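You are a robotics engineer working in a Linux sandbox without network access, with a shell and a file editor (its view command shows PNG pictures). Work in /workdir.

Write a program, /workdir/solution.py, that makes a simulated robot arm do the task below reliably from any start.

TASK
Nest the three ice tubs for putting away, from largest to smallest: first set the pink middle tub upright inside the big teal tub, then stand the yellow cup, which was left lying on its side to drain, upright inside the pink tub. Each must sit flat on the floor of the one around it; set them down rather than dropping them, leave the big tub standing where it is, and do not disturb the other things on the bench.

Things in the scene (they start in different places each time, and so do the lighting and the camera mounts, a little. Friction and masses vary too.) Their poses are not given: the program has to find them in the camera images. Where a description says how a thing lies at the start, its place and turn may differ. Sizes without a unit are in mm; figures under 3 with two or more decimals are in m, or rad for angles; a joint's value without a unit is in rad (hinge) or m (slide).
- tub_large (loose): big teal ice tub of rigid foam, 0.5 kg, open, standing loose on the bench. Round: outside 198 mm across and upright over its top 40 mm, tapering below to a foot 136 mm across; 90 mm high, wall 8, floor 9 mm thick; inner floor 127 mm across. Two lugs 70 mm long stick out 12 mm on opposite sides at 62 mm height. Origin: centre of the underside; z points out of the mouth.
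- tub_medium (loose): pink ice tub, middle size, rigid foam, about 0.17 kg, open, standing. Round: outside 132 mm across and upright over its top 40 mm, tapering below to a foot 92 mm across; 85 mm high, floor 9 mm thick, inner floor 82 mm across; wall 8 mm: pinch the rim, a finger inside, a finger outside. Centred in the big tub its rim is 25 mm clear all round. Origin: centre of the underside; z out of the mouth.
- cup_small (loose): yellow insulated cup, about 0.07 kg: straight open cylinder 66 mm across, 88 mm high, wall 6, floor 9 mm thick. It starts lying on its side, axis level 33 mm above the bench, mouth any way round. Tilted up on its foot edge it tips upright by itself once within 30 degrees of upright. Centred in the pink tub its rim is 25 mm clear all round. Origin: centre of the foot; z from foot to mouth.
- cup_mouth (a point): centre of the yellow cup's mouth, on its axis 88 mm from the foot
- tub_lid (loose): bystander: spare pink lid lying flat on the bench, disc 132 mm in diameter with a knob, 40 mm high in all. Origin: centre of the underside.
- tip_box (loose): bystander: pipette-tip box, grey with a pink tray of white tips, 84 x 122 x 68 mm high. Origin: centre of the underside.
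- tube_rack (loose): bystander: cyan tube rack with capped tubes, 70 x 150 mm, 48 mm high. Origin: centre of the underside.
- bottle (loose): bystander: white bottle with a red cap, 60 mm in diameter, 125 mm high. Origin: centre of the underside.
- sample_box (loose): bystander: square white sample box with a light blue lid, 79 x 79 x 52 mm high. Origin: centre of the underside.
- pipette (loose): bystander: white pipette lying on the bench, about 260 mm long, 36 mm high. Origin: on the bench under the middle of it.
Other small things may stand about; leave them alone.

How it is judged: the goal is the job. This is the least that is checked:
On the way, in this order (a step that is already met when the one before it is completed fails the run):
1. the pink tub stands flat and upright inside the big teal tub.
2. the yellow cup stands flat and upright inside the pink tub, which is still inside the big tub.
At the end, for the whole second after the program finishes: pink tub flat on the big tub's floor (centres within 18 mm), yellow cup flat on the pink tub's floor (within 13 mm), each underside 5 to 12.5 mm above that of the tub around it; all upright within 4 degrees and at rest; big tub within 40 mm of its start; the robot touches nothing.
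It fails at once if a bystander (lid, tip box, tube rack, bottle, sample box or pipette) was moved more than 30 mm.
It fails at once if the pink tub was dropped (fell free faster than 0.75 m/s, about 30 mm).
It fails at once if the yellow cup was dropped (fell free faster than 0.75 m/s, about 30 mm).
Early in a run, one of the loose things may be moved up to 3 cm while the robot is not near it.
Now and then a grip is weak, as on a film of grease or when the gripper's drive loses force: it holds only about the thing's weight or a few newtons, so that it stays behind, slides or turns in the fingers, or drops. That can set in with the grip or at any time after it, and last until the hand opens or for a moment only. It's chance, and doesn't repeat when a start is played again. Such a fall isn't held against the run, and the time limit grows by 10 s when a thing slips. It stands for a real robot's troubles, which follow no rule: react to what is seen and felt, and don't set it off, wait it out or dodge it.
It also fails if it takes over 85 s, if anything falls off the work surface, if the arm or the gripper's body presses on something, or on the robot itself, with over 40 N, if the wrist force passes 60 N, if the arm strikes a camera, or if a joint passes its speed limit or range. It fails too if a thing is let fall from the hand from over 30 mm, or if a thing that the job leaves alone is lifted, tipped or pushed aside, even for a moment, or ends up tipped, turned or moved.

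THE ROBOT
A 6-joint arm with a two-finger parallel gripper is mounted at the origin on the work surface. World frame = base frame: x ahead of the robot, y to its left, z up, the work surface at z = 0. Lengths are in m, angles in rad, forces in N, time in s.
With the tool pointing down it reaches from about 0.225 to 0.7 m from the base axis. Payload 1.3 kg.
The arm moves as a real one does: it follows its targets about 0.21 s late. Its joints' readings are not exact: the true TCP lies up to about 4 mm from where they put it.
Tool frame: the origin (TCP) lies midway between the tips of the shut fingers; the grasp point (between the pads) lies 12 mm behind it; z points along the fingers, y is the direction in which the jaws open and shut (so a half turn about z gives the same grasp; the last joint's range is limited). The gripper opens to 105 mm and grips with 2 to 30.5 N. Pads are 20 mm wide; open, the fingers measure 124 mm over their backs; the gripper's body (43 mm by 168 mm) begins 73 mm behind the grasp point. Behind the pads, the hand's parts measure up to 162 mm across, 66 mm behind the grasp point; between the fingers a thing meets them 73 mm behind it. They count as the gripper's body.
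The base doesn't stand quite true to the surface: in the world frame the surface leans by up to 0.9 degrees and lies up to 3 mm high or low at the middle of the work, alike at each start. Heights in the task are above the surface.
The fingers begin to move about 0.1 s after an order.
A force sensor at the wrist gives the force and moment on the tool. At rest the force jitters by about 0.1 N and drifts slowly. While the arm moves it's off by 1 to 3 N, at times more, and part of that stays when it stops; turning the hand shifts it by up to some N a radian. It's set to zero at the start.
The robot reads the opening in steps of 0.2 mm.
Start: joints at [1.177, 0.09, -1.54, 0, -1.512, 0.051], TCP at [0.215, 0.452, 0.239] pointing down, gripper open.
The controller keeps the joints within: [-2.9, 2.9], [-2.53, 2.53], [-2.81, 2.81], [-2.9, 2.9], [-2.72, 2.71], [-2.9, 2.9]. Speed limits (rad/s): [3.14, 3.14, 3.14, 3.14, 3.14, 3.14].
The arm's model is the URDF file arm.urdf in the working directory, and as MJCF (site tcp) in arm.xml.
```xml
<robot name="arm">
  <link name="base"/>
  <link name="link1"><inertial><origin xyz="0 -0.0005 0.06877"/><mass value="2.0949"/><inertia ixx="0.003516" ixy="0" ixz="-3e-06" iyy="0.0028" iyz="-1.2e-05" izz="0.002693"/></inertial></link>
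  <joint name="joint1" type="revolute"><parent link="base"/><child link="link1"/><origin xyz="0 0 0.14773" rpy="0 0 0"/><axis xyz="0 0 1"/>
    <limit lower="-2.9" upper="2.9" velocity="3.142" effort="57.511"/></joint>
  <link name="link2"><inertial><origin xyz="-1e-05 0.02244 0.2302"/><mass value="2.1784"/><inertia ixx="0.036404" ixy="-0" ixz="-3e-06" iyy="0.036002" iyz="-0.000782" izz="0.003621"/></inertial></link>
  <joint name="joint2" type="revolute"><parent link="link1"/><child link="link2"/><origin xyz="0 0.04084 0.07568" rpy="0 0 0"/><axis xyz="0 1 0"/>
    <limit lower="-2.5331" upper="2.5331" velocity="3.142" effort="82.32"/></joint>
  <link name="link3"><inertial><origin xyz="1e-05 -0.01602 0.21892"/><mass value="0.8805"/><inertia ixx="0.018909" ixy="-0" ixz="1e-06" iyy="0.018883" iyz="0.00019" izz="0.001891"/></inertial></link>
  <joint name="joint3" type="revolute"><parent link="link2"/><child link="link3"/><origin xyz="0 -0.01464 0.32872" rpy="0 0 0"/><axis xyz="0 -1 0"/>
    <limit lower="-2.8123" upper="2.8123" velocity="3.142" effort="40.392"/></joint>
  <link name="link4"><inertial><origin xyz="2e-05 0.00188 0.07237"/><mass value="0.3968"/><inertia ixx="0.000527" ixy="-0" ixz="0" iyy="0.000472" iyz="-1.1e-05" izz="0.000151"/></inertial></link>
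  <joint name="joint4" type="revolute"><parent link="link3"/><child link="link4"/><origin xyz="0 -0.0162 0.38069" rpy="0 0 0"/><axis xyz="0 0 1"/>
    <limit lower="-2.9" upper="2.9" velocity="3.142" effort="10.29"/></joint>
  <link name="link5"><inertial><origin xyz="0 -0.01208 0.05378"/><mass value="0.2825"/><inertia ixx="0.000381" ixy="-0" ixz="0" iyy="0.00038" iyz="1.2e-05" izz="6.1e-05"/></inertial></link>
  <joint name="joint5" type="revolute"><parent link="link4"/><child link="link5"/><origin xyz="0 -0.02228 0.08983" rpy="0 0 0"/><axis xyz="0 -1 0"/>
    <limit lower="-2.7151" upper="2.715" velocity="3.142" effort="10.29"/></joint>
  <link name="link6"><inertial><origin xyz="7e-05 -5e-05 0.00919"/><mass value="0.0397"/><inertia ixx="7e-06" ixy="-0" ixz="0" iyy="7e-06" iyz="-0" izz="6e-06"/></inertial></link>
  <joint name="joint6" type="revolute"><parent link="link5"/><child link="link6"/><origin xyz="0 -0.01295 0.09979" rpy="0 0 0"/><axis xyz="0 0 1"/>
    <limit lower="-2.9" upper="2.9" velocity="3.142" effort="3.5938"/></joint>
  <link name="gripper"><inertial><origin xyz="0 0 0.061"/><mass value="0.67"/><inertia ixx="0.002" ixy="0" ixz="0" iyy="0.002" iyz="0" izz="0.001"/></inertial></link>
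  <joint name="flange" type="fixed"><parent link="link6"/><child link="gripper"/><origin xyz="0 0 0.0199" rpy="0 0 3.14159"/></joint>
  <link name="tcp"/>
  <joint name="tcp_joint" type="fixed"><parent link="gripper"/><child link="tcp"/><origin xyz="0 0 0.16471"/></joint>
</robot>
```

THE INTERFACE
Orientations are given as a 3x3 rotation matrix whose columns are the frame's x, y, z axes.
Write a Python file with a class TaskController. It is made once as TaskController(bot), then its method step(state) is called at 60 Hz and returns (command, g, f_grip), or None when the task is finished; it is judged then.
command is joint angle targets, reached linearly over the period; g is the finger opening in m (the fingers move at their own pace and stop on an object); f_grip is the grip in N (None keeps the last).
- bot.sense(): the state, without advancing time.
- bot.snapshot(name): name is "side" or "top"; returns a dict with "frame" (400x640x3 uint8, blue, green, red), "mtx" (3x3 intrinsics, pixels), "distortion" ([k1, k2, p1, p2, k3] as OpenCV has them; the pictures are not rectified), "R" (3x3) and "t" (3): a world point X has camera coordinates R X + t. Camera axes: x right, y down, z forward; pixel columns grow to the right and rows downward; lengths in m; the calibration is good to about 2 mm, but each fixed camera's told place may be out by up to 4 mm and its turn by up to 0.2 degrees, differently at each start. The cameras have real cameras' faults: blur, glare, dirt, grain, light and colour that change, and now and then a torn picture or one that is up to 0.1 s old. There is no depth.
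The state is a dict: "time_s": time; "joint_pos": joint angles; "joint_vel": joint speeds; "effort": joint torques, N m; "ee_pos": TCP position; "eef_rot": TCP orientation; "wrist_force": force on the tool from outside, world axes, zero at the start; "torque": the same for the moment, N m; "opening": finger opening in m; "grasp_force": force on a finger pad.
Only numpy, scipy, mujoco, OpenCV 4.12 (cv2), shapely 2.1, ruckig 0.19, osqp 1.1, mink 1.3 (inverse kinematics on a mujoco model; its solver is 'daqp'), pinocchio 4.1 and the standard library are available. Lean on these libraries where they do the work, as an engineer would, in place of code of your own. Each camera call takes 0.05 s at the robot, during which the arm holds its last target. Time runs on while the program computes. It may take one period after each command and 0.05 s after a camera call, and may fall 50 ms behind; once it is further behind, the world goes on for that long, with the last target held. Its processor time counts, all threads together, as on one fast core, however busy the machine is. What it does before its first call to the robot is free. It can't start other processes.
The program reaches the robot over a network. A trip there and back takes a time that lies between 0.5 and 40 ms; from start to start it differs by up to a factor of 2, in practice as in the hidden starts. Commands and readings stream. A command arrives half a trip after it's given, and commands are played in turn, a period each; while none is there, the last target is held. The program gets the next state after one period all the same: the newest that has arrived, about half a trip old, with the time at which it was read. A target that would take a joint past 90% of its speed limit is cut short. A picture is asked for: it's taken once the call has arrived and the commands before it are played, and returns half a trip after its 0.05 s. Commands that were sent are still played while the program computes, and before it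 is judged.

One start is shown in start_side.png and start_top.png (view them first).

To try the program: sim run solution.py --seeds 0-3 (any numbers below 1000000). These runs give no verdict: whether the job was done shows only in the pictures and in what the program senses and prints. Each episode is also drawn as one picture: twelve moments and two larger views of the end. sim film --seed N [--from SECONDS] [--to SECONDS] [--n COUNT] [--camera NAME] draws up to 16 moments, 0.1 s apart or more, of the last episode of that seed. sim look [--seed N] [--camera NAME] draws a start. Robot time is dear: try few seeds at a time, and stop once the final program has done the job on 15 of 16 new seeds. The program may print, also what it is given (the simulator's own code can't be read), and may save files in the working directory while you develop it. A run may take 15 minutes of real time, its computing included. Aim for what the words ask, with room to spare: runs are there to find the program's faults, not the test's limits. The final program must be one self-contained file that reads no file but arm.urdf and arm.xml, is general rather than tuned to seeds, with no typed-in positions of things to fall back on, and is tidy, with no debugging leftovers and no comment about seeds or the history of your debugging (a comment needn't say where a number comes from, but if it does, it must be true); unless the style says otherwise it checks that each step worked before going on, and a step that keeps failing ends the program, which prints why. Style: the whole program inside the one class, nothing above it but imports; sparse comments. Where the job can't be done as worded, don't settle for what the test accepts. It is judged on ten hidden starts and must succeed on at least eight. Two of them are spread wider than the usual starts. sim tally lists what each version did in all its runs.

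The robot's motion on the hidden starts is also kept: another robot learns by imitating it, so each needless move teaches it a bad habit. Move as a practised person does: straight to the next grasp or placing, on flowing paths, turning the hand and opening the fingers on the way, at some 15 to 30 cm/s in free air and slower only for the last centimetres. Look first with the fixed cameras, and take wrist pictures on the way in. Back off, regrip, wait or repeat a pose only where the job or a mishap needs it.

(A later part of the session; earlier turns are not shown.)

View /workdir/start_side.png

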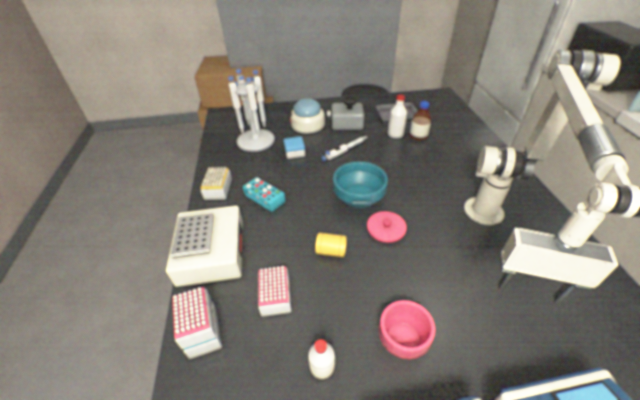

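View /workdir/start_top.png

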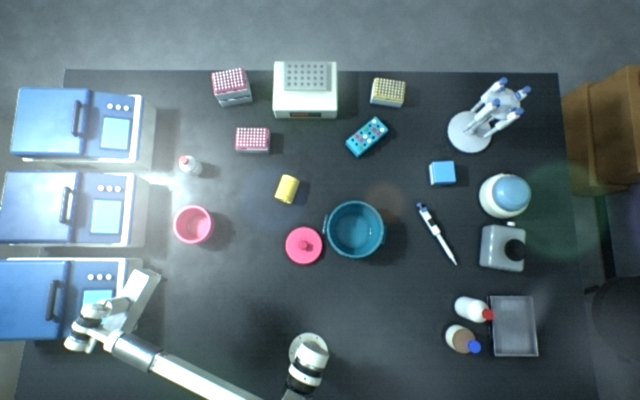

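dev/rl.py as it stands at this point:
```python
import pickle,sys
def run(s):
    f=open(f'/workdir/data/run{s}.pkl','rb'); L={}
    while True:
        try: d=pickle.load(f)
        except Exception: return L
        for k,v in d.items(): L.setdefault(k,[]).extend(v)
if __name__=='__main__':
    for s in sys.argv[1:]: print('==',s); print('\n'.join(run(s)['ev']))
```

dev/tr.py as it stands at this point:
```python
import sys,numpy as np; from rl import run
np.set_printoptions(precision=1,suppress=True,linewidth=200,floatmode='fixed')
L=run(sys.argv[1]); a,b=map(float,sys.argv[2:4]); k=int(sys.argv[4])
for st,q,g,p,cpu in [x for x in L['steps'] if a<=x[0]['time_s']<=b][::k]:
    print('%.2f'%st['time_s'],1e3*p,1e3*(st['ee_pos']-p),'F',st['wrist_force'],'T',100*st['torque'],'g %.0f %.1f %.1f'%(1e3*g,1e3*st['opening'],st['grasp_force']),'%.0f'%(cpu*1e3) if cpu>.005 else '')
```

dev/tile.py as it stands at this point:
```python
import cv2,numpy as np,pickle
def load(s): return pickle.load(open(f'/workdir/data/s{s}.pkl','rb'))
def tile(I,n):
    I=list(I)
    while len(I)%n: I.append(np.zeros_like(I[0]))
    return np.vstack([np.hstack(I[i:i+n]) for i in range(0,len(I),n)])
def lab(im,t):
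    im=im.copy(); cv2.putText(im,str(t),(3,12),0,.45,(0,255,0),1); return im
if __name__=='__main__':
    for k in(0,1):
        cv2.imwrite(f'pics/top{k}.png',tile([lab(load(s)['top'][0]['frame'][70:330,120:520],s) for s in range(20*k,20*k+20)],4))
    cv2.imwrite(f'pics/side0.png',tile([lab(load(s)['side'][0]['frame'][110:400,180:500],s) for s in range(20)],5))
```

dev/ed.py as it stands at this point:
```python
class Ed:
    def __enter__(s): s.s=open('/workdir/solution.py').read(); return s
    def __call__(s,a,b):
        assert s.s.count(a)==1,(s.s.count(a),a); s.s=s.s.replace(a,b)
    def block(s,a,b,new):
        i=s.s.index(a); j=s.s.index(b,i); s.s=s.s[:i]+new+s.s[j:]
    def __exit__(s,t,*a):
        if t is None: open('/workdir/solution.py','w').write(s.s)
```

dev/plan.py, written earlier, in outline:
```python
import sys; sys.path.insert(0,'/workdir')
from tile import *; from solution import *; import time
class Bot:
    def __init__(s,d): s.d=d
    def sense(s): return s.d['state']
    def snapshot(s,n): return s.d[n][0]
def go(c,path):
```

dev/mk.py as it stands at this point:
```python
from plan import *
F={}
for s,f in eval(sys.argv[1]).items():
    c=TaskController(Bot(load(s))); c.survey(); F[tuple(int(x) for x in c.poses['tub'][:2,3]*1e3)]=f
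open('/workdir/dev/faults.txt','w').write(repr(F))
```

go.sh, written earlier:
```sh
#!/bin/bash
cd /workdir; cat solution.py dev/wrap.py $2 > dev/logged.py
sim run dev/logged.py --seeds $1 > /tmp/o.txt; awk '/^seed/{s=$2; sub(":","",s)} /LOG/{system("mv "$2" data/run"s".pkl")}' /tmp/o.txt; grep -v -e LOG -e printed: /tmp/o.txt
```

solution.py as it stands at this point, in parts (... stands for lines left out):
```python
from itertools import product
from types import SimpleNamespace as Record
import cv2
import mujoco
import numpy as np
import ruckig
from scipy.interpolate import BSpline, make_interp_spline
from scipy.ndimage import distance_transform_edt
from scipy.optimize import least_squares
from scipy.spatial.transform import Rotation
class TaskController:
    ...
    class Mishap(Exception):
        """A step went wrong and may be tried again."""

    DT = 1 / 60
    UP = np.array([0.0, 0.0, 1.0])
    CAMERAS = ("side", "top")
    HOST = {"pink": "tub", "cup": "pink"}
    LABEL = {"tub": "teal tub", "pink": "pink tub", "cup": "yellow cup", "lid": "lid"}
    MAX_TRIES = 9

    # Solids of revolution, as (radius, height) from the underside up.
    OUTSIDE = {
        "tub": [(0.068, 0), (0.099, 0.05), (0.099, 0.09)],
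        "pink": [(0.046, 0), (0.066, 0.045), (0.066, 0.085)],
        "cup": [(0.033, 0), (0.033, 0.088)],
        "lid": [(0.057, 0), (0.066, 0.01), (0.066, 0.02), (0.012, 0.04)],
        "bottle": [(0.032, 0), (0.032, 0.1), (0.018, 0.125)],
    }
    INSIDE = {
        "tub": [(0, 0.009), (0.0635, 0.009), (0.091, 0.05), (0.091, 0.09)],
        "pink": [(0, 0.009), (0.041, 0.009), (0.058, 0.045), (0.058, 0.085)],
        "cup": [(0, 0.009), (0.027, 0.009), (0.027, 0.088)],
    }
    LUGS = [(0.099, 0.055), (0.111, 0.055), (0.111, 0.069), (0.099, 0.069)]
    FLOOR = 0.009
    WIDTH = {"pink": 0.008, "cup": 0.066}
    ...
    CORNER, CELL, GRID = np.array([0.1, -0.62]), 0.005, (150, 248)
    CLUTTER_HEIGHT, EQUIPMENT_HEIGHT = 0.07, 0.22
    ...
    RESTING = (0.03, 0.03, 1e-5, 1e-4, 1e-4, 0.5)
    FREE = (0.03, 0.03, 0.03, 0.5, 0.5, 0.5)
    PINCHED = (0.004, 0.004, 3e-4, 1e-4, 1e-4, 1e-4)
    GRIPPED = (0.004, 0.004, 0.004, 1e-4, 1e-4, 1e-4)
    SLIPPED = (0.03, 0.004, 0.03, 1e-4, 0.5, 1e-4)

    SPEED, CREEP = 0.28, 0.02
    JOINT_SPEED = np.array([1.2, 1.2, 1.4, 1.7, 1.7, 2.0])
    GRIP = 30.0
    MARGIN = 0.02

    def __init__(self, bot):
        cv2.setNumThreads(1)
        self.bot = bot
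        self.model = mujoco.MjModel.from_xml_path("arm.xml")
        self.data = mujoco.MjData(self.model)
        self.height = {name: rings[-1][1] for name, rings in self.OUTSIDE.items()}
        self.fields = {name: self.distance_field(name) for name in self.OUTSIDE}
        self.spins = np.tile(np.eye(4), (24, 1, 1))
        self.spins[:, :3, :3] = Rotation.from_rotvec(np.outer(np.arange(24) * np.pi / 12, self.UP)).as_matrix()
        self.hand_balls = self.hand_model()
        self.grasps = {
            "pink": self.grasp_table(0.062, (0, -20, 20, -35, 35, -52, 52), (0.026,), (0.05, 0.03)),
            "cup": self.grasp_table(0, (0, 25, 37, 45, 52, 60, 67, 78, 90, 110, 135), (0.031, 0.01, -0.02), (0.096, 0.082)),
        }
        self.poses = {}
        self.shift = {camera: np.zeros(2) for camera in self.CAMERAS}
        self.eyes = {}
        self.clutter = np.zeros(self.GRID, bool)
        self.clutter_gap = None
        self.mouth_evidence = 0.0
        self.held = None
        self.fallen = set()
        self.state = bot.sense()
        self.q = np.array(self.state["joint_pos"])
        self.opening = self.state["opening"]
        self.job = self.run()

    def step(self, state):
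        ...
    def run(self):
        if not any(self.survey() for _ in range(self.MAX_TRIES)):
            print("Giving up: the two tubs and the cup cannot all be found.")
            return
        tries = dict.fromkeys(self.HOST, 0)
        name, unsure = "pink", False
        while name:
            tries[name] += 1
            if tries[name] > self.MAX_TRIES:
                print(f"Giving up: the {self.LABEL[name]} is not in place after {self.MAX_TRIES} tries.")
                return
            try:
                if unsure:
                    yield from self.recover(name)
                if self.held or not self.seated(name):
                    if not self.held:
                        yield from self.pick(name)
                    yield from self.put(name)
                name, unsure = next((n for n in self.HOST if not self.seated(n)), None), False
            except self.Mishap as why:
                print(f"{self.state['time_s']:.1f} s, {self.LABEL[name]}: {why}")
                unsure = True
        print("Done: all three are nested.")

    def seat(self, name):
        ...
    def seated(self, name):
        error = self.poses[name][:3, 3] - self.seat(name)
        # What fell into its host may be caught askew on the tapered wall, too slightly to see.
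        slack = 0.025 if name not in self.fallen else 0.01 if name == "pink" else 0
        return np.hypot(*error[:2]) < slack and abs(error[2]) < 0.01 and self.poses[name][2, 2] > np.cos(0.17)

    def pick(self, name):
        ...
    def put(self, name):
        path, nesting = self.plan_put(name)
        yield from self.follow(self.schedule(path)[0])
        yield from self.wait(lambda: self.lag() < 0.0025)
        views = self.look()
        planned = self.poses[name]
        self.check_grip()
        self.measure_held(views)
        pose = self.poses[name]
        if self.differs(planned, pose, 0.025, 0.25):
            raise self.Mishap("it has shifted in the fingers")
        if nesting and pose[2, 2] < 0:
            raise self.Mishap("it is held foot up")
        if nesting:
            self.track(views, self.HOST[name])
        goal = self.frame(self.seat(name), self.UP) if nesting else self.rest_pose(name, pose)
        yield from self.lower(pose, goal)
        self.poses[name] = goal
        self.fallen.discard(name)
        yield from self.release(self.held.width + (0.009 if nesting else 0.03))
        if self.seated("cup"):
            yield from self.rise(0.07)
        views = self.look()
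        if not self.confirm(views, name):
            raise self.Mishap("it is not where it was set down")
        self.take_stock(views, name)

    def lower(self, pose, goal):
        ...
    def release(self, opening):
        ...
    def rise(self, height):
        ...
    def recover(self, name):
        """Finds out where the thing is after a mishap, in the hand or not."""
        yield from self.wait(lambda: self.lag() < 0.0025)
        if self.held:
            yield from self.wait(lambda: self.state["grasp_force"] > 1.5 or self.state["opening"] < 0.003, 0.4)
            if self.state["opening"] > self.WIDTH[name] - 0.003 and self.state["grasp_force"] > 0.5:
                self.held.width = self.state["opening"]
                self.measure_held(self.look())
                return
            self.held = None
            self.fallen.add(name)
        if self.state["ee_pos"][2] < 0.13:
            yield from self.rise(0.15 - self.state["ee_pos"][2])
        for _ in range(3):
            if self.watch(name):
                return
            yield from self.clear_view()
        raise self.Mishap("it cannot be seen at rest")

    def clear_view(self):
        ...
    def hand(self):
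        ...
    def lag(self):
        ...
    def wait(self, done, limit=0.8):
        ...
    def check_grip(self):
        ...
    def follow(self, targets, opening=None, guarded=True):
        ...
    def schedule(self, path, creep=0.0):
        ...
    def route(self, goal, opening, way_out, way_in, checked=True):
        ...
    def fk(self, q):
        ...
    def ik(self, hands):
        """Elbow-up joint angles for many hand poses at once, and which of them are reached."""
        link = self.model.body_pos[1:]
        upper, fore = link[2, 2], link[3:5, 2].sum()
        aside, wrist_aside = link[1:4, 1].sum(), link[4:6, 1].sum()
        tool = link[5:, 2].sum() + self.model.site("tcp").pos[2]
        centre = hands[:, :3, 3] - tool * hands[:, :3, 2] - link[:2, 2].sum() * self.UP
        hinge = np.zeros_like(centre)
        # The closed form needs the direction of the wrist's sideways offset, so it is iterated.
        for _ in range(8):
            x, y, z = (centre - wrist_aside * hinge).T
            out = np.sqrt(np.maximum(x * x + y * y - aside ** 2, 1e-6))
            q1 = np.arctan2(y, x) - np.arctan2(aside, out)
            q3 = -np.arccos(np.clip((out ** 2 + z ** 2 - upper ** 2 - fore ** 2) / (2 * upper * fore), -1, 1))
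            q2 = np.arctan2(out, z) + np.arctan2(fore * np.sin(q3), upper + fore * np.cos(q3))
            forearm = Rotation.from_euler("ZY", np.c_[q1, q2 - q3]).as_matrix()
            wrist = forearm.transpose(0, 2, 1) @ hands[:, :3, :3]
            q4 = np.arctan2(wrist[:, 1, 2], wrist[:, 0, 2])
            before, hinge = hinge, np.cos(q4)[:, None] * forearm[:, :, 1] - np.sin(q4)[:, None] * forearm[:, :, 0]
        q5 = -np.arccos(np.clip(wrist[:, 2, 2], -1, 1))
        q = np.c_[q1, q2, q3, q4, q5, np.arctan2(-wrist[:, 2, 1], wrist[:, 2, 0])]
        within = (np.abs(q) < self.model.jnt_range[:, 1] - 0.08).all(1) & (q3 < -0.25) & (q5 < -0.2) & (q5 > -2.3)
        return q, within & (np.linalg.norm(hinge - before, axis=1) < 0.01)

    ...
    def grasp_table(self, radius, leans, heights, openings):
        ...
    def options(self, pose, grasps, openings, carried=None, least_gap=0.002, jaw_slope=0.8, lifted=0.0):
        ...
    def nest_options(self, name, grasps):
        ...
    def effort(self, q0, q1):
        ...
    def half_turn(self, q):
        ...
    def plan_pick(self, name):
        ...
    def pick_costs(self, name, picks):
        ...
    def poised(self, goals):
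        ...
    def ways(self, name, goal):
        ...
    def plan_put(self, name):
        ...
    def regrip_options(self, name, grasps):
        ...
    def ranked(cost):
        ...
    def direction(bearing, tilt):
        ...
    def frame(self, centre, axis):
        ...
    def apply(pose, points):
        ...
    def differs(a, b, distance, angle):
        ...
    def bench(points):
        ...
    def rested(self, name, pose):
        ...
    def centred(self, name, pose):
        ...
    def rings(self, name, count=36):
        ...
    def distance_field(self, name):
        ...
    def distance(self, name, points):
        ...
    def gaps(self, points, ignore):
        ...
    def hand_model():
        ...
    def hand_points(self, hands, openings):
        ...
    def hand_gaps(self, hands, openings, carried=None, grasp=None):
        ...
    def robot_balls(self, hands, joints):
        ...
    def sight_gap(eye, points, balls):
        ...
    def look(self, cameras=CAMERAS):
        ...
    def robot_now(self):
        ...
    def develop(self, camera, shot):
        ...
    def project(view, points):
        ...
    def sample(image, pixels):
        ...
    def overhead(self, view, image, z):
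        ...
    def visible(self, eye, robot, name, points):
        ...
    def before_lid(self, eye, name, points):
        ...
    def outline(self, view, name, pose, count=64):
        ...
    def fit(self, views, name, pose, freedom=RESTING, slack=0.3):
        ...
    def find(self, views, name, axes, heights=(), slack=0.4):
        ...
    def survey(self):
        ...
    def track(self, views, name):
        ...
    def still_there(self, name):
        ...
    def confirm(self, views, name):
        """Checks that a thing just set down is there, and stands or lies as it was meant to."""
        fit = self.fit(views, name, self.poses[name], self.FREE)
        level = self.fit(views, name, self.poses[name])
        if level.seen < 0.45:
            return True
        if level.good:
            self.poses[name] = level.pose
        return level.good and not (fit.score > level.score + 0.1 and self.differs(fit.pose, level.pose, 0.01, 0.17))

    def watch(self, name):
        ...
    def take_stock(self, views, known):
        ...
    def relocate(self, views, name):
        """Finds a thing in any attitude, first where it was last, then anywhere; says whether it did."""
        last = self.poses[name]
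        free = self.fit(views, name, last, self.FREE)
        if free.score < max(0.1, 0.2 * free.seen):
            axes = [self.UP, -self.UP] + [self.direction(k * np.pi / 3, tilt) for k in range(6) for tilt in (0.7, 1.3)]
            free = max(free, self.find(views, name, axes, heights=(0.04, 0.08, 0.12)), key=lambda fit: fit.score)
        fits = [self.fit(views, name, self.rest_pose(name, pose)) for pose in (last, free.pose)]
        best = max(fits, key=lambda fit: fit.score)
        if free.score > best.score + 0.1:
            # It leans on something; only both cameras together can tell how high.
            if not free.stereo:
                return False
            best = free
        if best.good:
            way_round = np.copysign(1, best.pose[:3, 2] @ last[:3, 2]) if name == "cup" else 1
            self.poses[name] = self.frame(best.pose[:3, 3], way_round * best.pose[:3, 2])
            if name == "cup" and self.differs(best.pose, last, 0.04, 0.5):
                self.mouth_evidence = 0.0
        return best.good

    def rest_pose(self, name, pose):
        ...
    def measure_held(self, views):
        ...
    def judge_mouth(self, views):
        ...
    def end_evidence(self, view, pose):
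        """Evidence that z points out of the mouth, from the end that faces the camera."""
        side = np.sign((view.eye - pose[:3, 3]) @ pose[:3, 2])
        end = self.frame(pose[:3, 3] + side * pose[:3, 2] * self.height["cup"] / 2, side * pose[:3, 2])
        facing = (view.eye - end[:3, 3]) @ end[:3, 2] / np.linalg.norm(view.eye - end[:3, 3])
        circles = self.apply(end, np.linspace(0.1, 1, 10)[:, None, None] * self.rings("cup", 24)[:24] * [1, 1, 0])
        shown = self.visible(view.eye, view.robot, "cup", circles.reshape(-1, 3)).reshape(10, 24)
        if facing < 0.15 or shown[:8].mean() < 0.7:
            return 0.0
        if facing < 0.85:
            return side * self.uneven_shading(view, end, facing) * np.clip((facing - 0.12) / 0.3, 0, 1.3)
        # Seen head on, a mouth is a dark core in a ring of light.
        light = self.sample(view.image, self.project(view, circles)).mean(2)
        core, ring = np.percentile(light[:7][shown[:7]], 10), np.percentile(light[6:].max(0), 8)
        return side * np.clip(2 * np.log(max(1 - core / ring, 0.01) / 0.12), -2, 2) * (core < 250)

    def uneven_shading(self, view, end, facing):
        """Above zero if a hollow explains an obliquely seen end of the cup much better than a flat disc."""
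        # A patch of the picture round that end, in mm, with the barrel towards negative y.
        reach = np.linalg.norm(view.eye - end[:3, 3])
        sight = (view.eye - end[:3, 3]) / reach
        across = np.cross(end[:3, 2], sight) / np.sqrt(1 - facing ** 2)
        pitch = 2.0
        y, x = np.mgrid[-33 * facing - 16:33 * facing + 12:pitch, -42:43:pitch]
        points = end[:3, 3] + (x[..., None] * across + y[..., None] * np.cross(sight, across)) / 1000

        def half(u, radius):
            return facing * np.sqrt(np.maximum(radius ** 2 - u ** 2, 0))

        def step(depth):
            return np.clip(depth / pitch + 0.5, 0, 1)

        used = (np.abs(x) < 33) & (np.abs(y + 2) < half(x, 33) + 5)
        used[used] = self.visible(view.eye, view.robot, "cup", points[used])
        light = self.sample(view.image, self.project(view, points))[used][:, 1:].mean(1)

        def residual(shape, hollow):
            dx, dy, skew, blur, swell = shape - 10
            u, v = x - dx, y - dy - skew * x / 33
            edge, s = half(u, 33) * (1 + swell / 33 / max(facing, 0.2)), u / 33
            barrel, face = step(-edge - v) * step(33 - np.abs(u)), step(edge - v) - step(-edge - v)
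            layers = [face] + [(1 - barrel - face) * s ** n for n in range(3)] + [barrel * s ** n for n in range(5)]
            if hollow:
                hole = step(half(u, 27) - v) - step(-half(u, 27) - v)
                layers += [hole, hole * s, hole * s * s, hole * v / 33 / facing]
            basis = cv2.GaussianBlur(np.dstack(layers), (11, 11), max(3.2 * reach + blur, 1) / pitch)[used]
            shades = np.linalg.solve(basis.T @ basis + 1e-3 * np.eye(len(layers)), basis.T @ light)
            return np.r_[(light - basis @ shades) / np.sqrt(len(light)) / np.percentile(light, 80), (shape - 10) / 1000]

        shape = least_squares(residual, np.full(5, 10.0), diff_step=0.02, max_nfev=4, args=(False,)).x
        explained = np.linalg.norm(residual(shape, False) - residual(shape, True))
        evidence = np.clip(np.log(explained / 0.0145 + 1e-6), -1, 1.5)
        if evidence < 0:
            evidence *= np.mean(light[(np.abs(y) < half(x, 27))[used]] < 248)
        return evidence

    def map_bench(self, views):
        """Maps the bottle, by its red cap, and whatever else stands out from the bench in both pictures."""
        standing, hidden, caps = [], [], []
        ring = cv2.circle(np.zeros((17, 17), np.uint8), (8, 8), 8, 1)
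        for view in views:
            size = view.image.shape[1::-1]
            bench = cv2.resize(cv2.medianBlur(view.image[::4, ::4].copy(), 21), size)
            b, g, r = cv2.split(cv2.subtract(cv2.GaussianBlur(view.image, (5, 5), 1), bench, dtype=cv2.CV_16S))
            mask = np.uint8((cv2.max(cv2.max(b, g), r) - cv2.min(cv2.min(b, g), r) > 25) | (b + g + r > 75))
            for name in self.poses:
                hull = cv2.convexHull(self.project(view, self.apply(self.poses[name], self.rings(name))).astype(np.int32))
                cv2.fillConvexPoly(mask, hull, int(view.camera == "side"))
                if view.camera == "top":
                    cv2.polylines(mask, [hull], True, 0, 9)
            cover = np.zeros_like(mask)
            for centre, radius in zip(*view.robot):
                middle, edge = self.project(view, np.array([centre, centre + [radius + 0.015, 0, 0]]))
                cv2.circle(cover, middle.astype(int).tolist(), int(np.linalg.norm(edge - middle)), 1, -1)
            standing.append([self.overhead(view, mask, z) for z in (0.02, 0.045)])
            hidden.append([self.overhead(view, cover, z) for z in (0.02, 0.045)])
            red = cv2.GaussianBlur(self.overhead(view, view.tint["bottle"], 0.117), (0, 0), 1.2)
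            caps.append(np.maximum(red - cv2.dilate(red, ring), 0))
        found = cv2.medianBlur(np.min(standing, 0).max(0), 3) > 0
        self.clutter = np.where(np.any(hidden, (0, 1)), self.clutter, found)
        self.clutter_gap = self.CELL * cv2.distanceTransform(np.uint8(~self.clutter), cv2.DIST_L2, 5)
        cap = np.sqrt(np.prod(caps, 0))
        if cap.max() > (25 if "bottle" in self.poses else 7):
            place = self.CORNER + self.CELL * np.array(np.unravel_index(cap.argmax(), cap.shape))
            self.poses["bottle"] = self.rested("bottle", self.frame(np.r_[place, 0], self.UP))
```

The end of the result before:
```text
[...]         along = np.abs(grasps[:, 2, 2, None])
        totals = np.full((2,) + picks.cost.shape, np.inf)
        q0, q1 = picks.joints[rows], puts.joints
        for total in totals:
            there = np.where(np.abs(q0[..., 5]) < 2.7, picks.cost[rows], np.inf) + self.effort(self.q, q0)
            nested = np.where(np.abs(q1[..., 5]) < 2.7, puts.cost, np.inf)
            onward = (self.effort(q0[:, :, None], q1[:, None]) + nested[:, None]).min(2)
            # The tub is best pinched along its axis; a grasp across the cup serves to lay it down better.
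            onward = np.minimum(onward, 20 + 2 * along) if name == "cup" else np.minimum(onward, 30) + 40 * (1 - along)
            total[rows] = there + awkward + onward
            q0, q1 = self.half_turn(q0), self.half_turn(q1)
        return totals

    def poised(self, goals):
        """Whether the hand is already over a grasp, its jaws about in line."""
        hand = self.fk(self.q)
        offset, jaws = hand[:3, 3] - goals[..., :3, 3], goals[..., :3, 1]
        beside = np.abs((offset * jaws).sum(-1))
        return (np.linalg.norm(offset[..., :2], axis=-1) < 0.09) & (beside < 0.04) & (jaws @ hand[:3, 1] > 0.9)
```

```bash
cd /workdir; python dev/rl.py 105 | sed -n '8,24p'; python dev/rl.py 105 | tail -20; python dev/tr.py 105 19.5 20 2; cat > dev/ends.py <<'E'
import sys; from rl import run; from tile import *
I=[]
for s in sys.argv[1:]:
    L=run(s); p=L['fits'][-1][4]['pink'][:3,3]+[0,0,.04]
    for cam,sh,st in L['shots'][-2:]:
        u=cv2.projectPoints(p[None],cv2.Rodrigues(sh['R'])[0],sh['t'],sh['mtx'],sh['distortion'])[0].ravel()
        I.append(lab(cv2.resize(cv2.getRectSubPix(sh['frame'],(76,76),tuple(u)),(260,260),interpolation=2),s))
cv2.imwrite('/workdir/pics/f.png',tile(I,6))
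E
python dev/ends.py 10{0..5}
cat > dev/speed.py <<'E'
import sys; from rl import run; from tile import *
I=[]
for s in sys.argv[1:]:
    S=run(s)['steps']; t=np.array([x[0]['time_s'] for x in S]); p=np.array([x[0]['ee_pos'] for x in S]); T=np.arange(0,t[-1],.05); P=np.array([np.interp(T,t,a) for a in p.T]).T; v=np.linalg.norm(np.gradient(P,.05,axis=0),axis=1)
    im=np.full((200,1500,3),255,np.uint8)
    for k in range(4): cv2.line(im,(0,195-55*k),(1500,195-55*k),(220,220,220))
    cv2.polylines(im,[np.c_[T*60,195-v*550].astype(np.int32)],0,(0,0,200)); cv2.polylines(im,[np.c_[T*60,195-P[:,2]*550].astype(np.int32)],0,(200,0,0)); I.append(lab(im,s))
cv2.imwrite('/workdir/pics/g.png',tile(I,1))
E
python dev/speed.py 100 101 102 103 105
```

View /workdir/pics/f.png

View /workdir/pics/g.png

```text
0.12 pick pink
2.40   fit pink rest ['side'] d [2.1 0.4 0. ] ang 0.0 score 0.40 seen 0.91 True
3.40 held w 9.0 lean 0 q [ 0.3  0.3 -1.6 -0.  -1.2 -0.8]
4.69   fit pink free  d [-8.4 -3.1 -4. ] ang 4.2 score 0.72 seen 1.64 True
4.69   fit pink rest  d [-7.9 -1.3 -0. ] ang 0.0 score 0.69 seen 1.62 True
4.69   fit pink rest  d [ 0.6  1.7 -0. ] ang 0.0 score 0.69 seen 1.62 True
4.69 relocate pink True [576.6  83.7  43. ] [ 0. -0. 10.]
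4.81   fit pink free  d [-0.7 -1.9 -4.4] ang 4.9 score 0.72 seen 1.64 True
4.81   fit pink rest  d [-0. -0. -0.] ang 0.0 score 0.68 seen 1.62 True
4.81   fit pink rest  d [ 0.7  1.9 -0. ] ang 0.0 score 0.68 seen 1.62 True
4.81 relocate pink True [576.6  83.7  43. ] [ 0. -0. 10.]
4.81   fit tub rest  d [-1.7  0.   0. ] ang 0.0 score 0.49 seen 1.45 True
4.81   fit cup rest  d [ -3.9 -16.    0. ] ang 0.4 score 0.46 seen 1.00 True
4.81   mouth side 0.00
4.81   mouth top 0.00
4.81 pick pink
5.76   fit pink rest ['side'] d [1.  1.2 0. ] ang 0.0 score 0.41 seen 0.94 True
10.64 pick cup
13.65   fit cup rest ['side'] d [0.9 1.  0. ] ang 0.3 score 0.47 seen 1.00 True
14.60 held w 65.7 lean 67 q [-1.   0.4 -1.7  0.5 -1.1 -1.8]
18.33   fit cup grip  d [0.3 1.8 2.1] ang 0.0 score 0.54 seen 1.25 True
18.33   fit cup slip  d [0.5 2.5 3.5] ang 1.0 score 0.54 seen 1.28 True
18.33   mouth side 1.60
18.33   mouth top 2.00
18.33   fit pink rest  d [-0.4  0.2  0. ] ang 0.0 score 0.33 seen 1.03 True
18.33 lower [ -0.6  -0.8 -90.9] turn 0 q [ 0.1  0.5 -1.5  1.2 -1.3  1.2]
19.71 touch above 3.1 [573.8 311.6  88.5]
20.82   fit cup free  d [-0.4  2.9  9.9] ang 11.0 score 0.57 seen 1.30 True
20.82   fit cup rest  d [0.3 7.  0. ] ang 0.0 score 0.47 seen 1.23 True
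20.99   fit cup free  d [-0.5 -2.6  9. ] ang 7.9 score 0.54 seen 1.27 True
20.99   fit cup rest  d [0. 0. 0.] ang 0.0 score 0.47 seen 1.23 True
20.99   fit cup rest  d [0.6 2.7 0. ] ang 0.0 score 0.46 seen 1.20 True
20.99 relocate cup True [574.5 309.9  61.2] [-0.  0. 10.]
20.99   fit tub rest  d [-0.4 -0.2  0. ] ang 0.0 score 0.45 seen 1.56 True
20.99   fit pink rest  d [1.2 0.6 0. ] ang 0.0 score 0.40 seen 1.30 True
20.99   mouth side 1.16
20.99   mouth top 2.00
19.51 [573.8 311.3  87.2] [-0.1  0.0  5.0] F [-0.1 -7.4 -5.4] T [-57.7  -9.0  15.1] g 0 64.6 30.0 
19.54 [573.8 311.3  86.5] [-0.2  0.0  4.8] F [-0.2 -7.4 -5.4] T [-56.6  -8.4  14.9] g 0 64.6 30.0 
19.57 [573.8 311.3  85.9] [-0.2  0.0  4.7] F [-0.2 -7.2 -5.1] T [-57.0  -8.8  14.4] g 0 64.6 30.0 
19.61 [573.8 311.3  85.2] [-0.2 -0.0  4.6] F [ 0.0 -7.3 -5.2] T [-56.7  -9.0  14.8] g 0 64.6 30.0 
19.64 [573.8 311.3  84.5] [-0.3 -0.0  4.5] F [-0.3 -7.1 -5.3] T [-56.5  -9.0  14.8] g 0 64.6 30.0 
19.68 [573.8 311.3  83.9] [-0.2  0.1  4.7] F [-1.1 -7.2 -2.5] T [-22.8   1.0  24.1] g 0 64.6 30.0 
19.71 [573.8 311.6  88.5] [-0.0 -0.0  0.0] F [-1.3 -7.8  0.2] T [ 6.3  5.9 28.9] g 75 64.6 30.0 
19.74 [573.8 311.6  88.5] [ 0.1  0.1 -0.0] F [-1.3 -7.7  1.7] T [24.9  7.9 29.8] g 75 64.6 30.0 
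19.77 [573.8 311.6  88.5] [ 0.1  0.2 -0.1] F [-1.8 -8.0  2.9] T [39.7 13.2 37.3] g 75 64.6 30.0 
19.81 [573.8 311.6  88.5] [ 0.2  0.2 -0.0] F [-1.4 -7.8  2.2] T [29.4  7.4 30.9] g 75 64.6 30.0 
19.84 [573.8 311.6  88.5] [ 0.1  0.0 -0.7] F [ 0.2 -7.1 -5.9] T [-54.7 -10.8  14.0] g 75 66.2 0.0 
19.88 [573.8 311.6  88.5] [ 0.0 -0.0 -1.0] F [-0.0 -6.7 -5.0] T [-46.5  -9.0  15.2] g 75 70.3 0.0 
19.91 [573.8 311.6  88.5] [ 0.0 -0.0 -1.1] F [-0.0 -6.8 -4.7] T [-45.1  -9.3  15.3] g 75 72.5 0.0 
19.94 [573.8 311.6  88.8] [ 0.0 -0.1 -1.5] F [-0.3 -7.0 -5.2] T [-48.0  -9.0  15.7] g 75 73.6 0.0 
19.98 [573.8 311.6  89.6] [ 0.1 -0.1 -2.1] F [ 0.3 -6.9 -4.5] T [-44.5 -10.1  12.7] g 75 74.1 0.0
```

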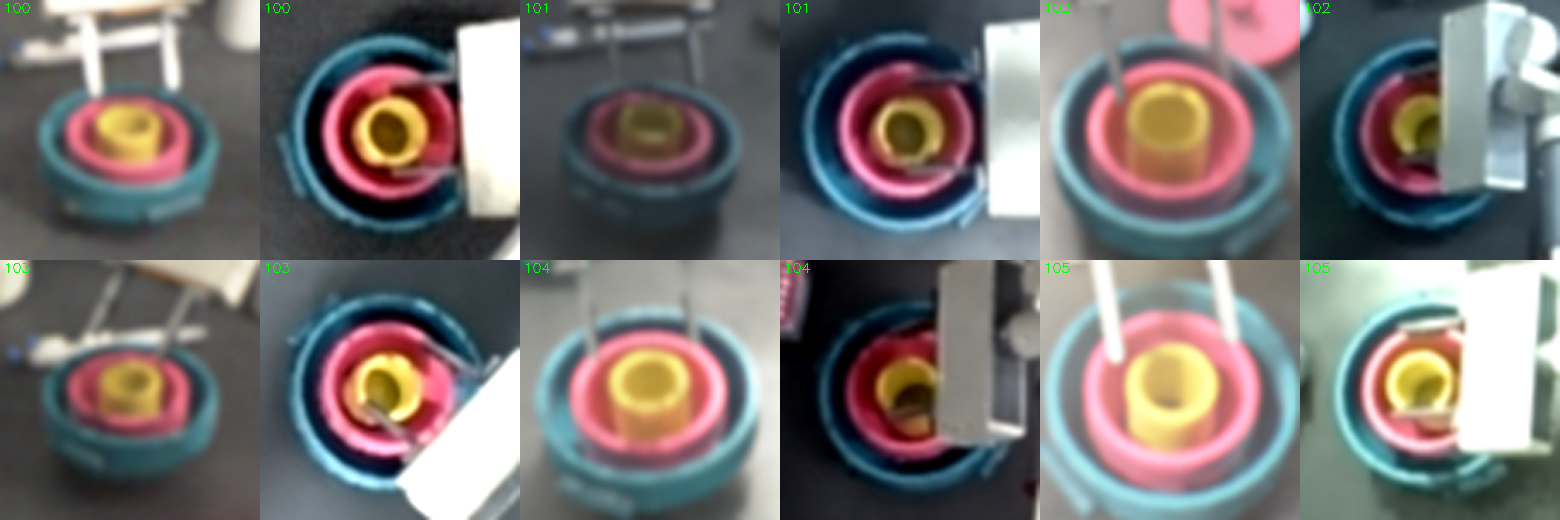

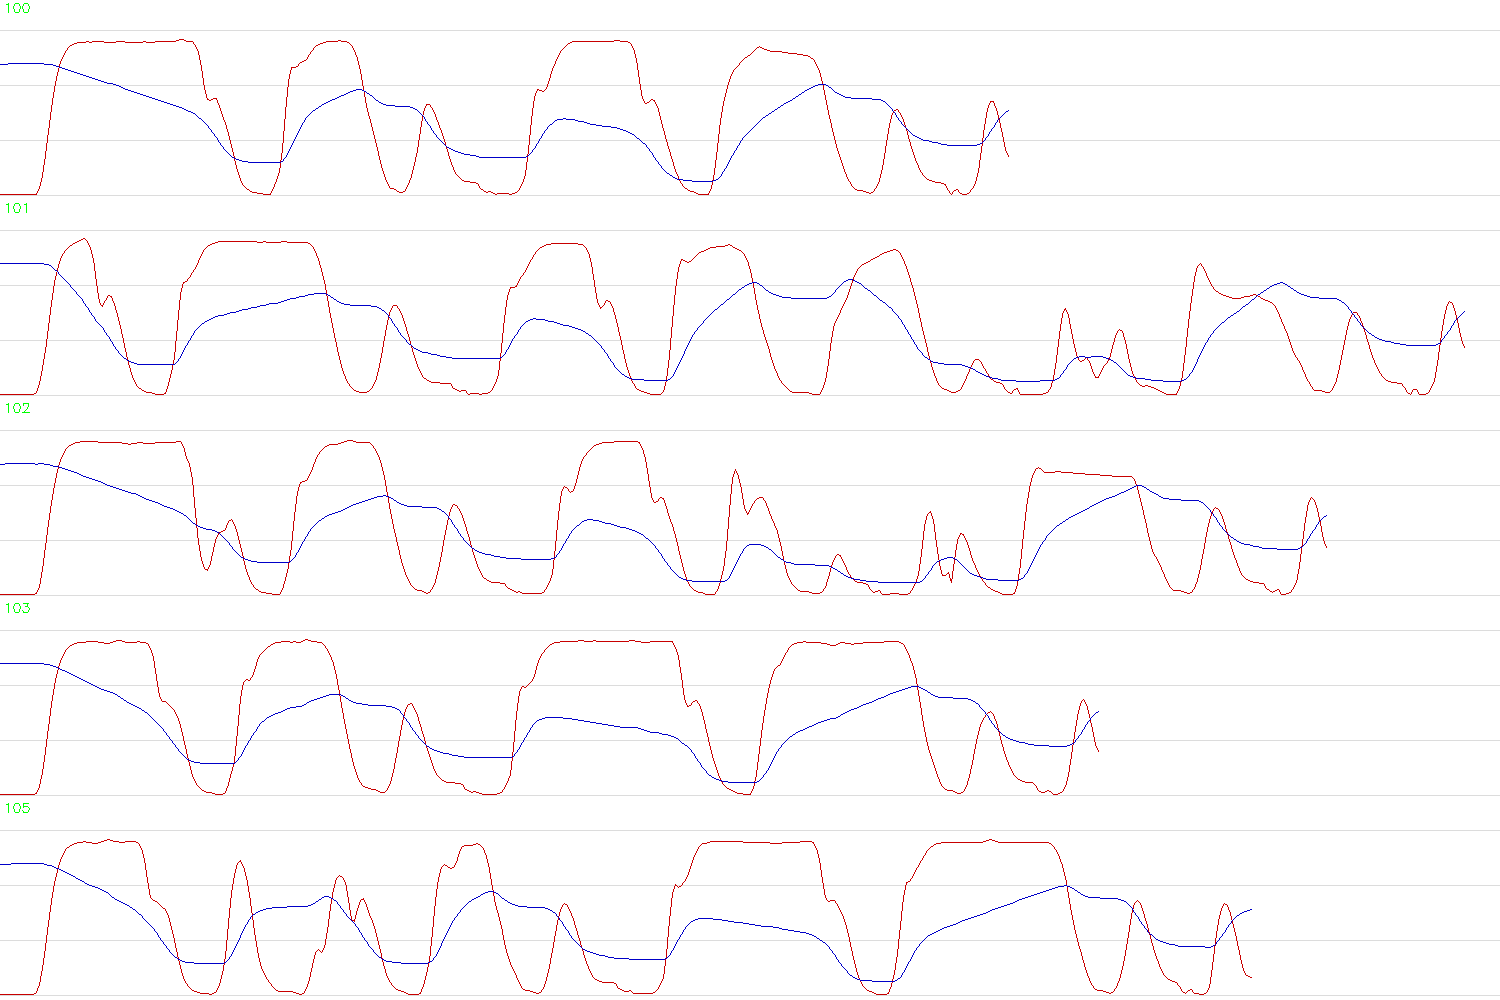

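```bash
cd /workdir/dev; python - <<'E'
from ed import Ed
with Ed() as r:
    r("GRIP = 30.0","GRIP = 24.0"); r("(q5 > -2.3)","(q5 > -2.18)")
    r('{"tub": "teal tub", "pink": "pink tub", "cup": "yellow cup", "lid": "lid"}','{"pink": "pink tub", "cup": "yellow cup"}')
    r("level.score + 0.1 and","level.score + 0.14 and"); r("best.score + 0.1:","best.score + 0.14:")
    r("        self.fallen.discard(name)\n","")
    r("        self.fallen = set()\n","        self.fallen = None\n"); r("self.fallen.add(name)","self.fallen = name"); r("name not in self.fallen","name != self.fallen")
    r("""                if self.held or not self.seated(name):
                    if not self.held:
                        yield from self.pick(name)
                    yield from self.put(name)
""","""                if not self.held and not self.seated(name):
                    yield from self.pick(name)
                self.fallen = None
                if self.held:
                    yield from self.put(name)
""")
    r("cap = np.sqrt(np.prod(caps, 0))","cap = np.sqrt(np.prod(np.add(caps, 1.2), 0))")
    r("light = self.sample(view.image, self.project(view, circles)).mean(2)","light = 1 + self.sample(view.image, self.project(view, circles)).mean(2)")
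    r("light = self.sample(view.image, self.project(view, points))","light = 1 + self.sample(view.image, self.project(view, points))")
E
cd ..; export OMP_NUM_THREADS=1; python dev/stress.py lie 400; python - <<'E'
import sys; sys.path.insert(0,'dev')
from plan import *
B=[]
for s in range(40):
    c=TaskController(Bot(load(s))); c.survey(); B.append(c.poses['bottle'][:2,3])
print(np.min(B,0),np.max(B,0))
E
python dev/mk.py "{0:('cup',1.2,.25,'open'),14:('cup',1.0,.25,'open'),35:('cup',1.2,.25,'open'),36:('pink',1.05,.2,'open'),38:('cup',1.25,.25,'open')}"; bash dev/go.sh 0,14,35,36,38 dev/inject.py; python dev/rl.py 0 14 35 36 38 | grep -v -e ' fit ' -e 'mouth.* -\?0.00' -e '^0\.1'; python dev/ends.py 0 14 35 36 38
```

View /workdir/pics/f.png

```text
Counter({'regrip0': 317, 'regrip1': 83})
[0.6  0.41] [0.79 0.54]
seed 0: ran (20.62 s, 1.02 s of it while the program computed)
  peaks (forces smoothed over 0.04 s; joint_speed as a share of its limit): {'wrist_N': 5.38, 'joint_speed': 0.43}
    fault ('cup', 1.2, 0.25, 'open')
    12.7 s, yellow cup: it slipped in the fingers
    Done: all three are nested.
    offsets [1.5 1.3] [ 2.9 -0.2] mouth 4.3
seed 14: ran (23.21 s, 0.68 s of it while the program computed)
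  peaks (forces smoothed over 0.04 s; joint_speed as a share of its limit): {'wrist_N': 5.6, 'joint_speed': 0.63}
    fault ('cup', 1.0, 0.25, 'open')
    13.0 s, yellow cup: it slipped in the fingers
    Done: all three are nested.
    offsets [0.7 1.3] [1.6 0.8] mouth 5.0
seed 35: ran (24.05 s, 1.02 s of it while the program computed)
  peaks (forces smoothed over 0.04 s; joint_speed as a share of its limit): {'wrist_N': 5.01, 'joint_speed': 0.46}
    fault ('cup', 1.2, 0.25, 'open')
    13.8 s, yellow cup: it slipped in the fingers
    Done: all three are nested.
    offsets [1.5 1.6] [ 0.4 -0.2] mouth 4.6
seed 36: ran (22.3 s, 1.1 s of it while the program computed)
  peaks (forces smoothed over 0.04 s; joint_speed as a share of its limit): {'wrist_N': 7.45, 'joint_speed': 0.4}
    fault ('pink', 1.05, 0.2, 'open')
    5.2 s, pink tub: it slipped in the fingers
    Done: all three are nested.
    offsets [0.7 1.7] [1.3 2.1] mouth 5.7
seed 38: ran (23.33 s, 0.92 s of it while the program computed)
  peaks (forces smoothed over 0.04 s; joint_speed as a share of its limit): {'wrist_N': 4.8, 'joint_speed': 0.6}
    fault ('cup', 1.25, 0.25, 'open')
    13.4 s, yellow cup: it slipped in the fingers
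    Done: all three are nested.
    offsets [3.  0.4] [2.4 0.7] mouth 5.1
seed 0 drawn, picture: /workdir/pics/film_72_0.png
seed 14 drawn, picture: /workdir/pics/film_72_14.png
seed 35 drawn, picture: /workdir/pics/film_72_35.png
seed 36 drawn, picture: /workdir/pics/film_72_36.png
seed 38 drawn, picture: /workdir/pics/film_72_38.png
5 run
== 0
2.91 held w 9.2 lean 0 q [ 0.6  0.3 -1.7 -0.  -1.1  0. ]
6.42 lower [ -2.    0.5 -93.6] turn 0 q [-0.8  0.3 -1.5  0.  -1.4 -0.3]
7.94 touch above -0.4 [ 379.8 -411.5   68.2]
8.24   mouth side 0.14
8.24 pick cup
11.16 held w 65.7 lean 45 q [ 0.1  0.  -2.4 -1.3 -0.6 -1.2]
13.29 find cup [ 437.7 -299.1  137.5] [0.7 1.  9.9] 0.61 1.36
13.29 relocate cup True [ 437.7 -299.1  137.5] [0.7 1.  9.9]
13.70 relocate cup True [ 437.3 -300.3  137.3] [ 0.6  0.8 10. ]
13.70   mouth side 1.46
13.70   mouth top 2.00
13.70 pick cup
15.26 held w 65.7 lean 37 q [-0.8 -0.1 -1.9  0.5 -0.9 -1.2]
16.51   mouth side 1.91
16.51   mouth top 2.00
16.51 lower [  1.4   2.8 -88.4] turn 0 q [-0.9 -0.  -1.9  0.6 -1.  -1.2]
18.13 touch above -2.4 [ 423.  -358.2   85. ]
19.25   mouth side 0.19
19.25   mouth top 2.00
== 14
4.63 held w 8.8 lean 0 q [-0.5  0.5 -1.4 -0.  -1.2 -0.7]
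7.78 lower [ -1.8  -3.5 -94.1] turn 0 q [ 0.5  0.4 -1.4  0.  -1.4 -0.8]
9.27 touch above 0.6 [526.2 237.3  66.4]
9.57   mouth side 0.56
9.57 pick cup
12.28 held w 65.7 lean 52 q [-0.4  0.2 -2.   0.8 -0.9 -1.8]
14.62 relocate cup True [514.6 -22.4  33.9] [-6.9 -7.2  0. ]
14.73 relocate cup True [514.6 -22.6  33.9] [-6.9 -7.2  0. ]
14.73   mouth side 0.49
14.73 pick cup
16.46 held w 65.7 lean 45 q [-0.5  0.2 -2.1  1.  -0.9 -1.9]
19.21   mouth side 1.54
19.21   mouth top 2.00
19.21 lower [  0.8   0.1 -88.1] turn 0 q [ 0.1  0.4 -1.4  0.8 -1.3  1.4]
20.72 touch above 0.2 [588.4 233.3  84.6]
21.83   mouth side 1.44
21.83   mouth top 2.00
== 35
3.57 held w 8.8 lean 0 q [ 0.1  0.2 -1.8 -0.  -1.1  0.1]
6.15 lower [  4.1   0.6 -93.7] turn 0 q [-0.6  0.5 -1.2 -0.  -1.4  0.5]
7.68 touch above -0.6 [ 526.3 -361.7   68.5]
7.98   mouth side 0.88
7.98   mouth top -0.01
7.98 pick cup
12.19 held w 65.7 lean 45 q [ 0.4  0.1 -2.2  1.1 -0.8  1.3]
14.33 find cup [461.4 109.3  33.1] [-6.   8.  -0.5] 0.82 1.78
14.33 relocate cup True [461.3 109.2  32.9] [ 5.9 -8.1  0. ]
14.76 relocate cup True [461.3 109.3  32.9] [ 5.9 -8.1  0. ]
14.76   mouth side 0.64
14.76 pick cup
16.97 held w 65.7 lean 45 q [-0.1  0.7 -1.4  0.6 -1.6  0.7]
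19.87   mouth side 1.48
19.87   mouth top 2.00
19.87 lower [  1.5   0.9 -88.6] turn 0 q [-0.8  0.4 -1.4  0.8 -1.2 -1.6]
21.54 touch above -3.4 [ 585.6 -324.9   84.9]
22.67   mouth side 1.15
22.67   mouth top 2.00
== 36
3.78 held w 9.9 lean 0 q [-0.1  0.1 -2.   0.  -1.1 -0.9]
5.68 find pink [483.4  40.8  57.6] [ 4.3 -8.   4.1] 0.75 1.58
5.68 relocate pink True [483.4  41.5  59.7] [ 4.4 -8.   4.1]
6.12 relocate pink True [482.4  39.7  59.7] [ 4.5 -7.9  4.1]
6.12   mouth side 1.95
6.12 pick pink
8.53 held w 8.8 lean 20 q [-0.3  0.5 -1.6  0.5 -1.7 -2.5]
10.56 lower [  3.3   5.9 -93.9] turn 0 q [ 0.5 -0.2 -2.  -0.2 -1.  -2.6]
12.03 touch above 2.0 [454.7 173.2  67.8]
12.32   mouth side 1.95
12.32 pick cup
15.33 held w 65.7 lean 52 q [-0.1  0.9 -1.2 -0.5 -1.6 -0.7]
18.27   mouth side 1.87
18.27   mouth top 2.00
18.27 lower [ -1.6   4.6 -93.3] turn 0 q [ 0.1  0.1 -1.9  1.  -1.3 -1.8]
19.81 touch above 0.6 [448.7 245.4  81.4]
20.93   mouth side 1.64
20.93   mouth top 2.00
== 38
4.83 held w 8.1 lean 0 q [-0.7  0.5 -1.4  0.  -1.2  0.1]
7.28 lower [ -3.3  -1.1 -94.1] turn 0 q [-0.1  0.8 -0.8 -0.  -1.5  0.1]
8.83 touch above -0.9 [ 691.5 -107.9   67.6]
9.12   mouth side 0.51
9.12 pick cup
11.79 held w 65.7 lean 45 q [-0.   0.7 -1.4  0.6 -1.6  0.7]
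14.01 find cup [536.7 151.8  35.5] [ 4.8 -8.8  0.3] 0.93 2.00
14.01 relocate cup True [536.7 151.1  32.9] [ 4.7 -8.8  0. ]
14.43 relocate cup True [536.7 151.1  32.9] [ 4.7 -8.8  0. ]
14.43   mouth side -0.64
14.43 pick cup
16.86 held w 65.7 lean 45 q [ 0.7  0.6 -1.7 -0.8 -1.2 -0.9]
19.34   mouth side 1.95
19.34   mouth top 1.69
19.34 lower [ -2.9  -4.8 -85.8] turn 0 q [-0.3  0.8 -0.9  0.8 -1.5 -1.7]
20.83 touch above 0.2 [712.1 -42.3  89.7]
21.95   mouth side 1.56
21.95   mouth top 2.00
```

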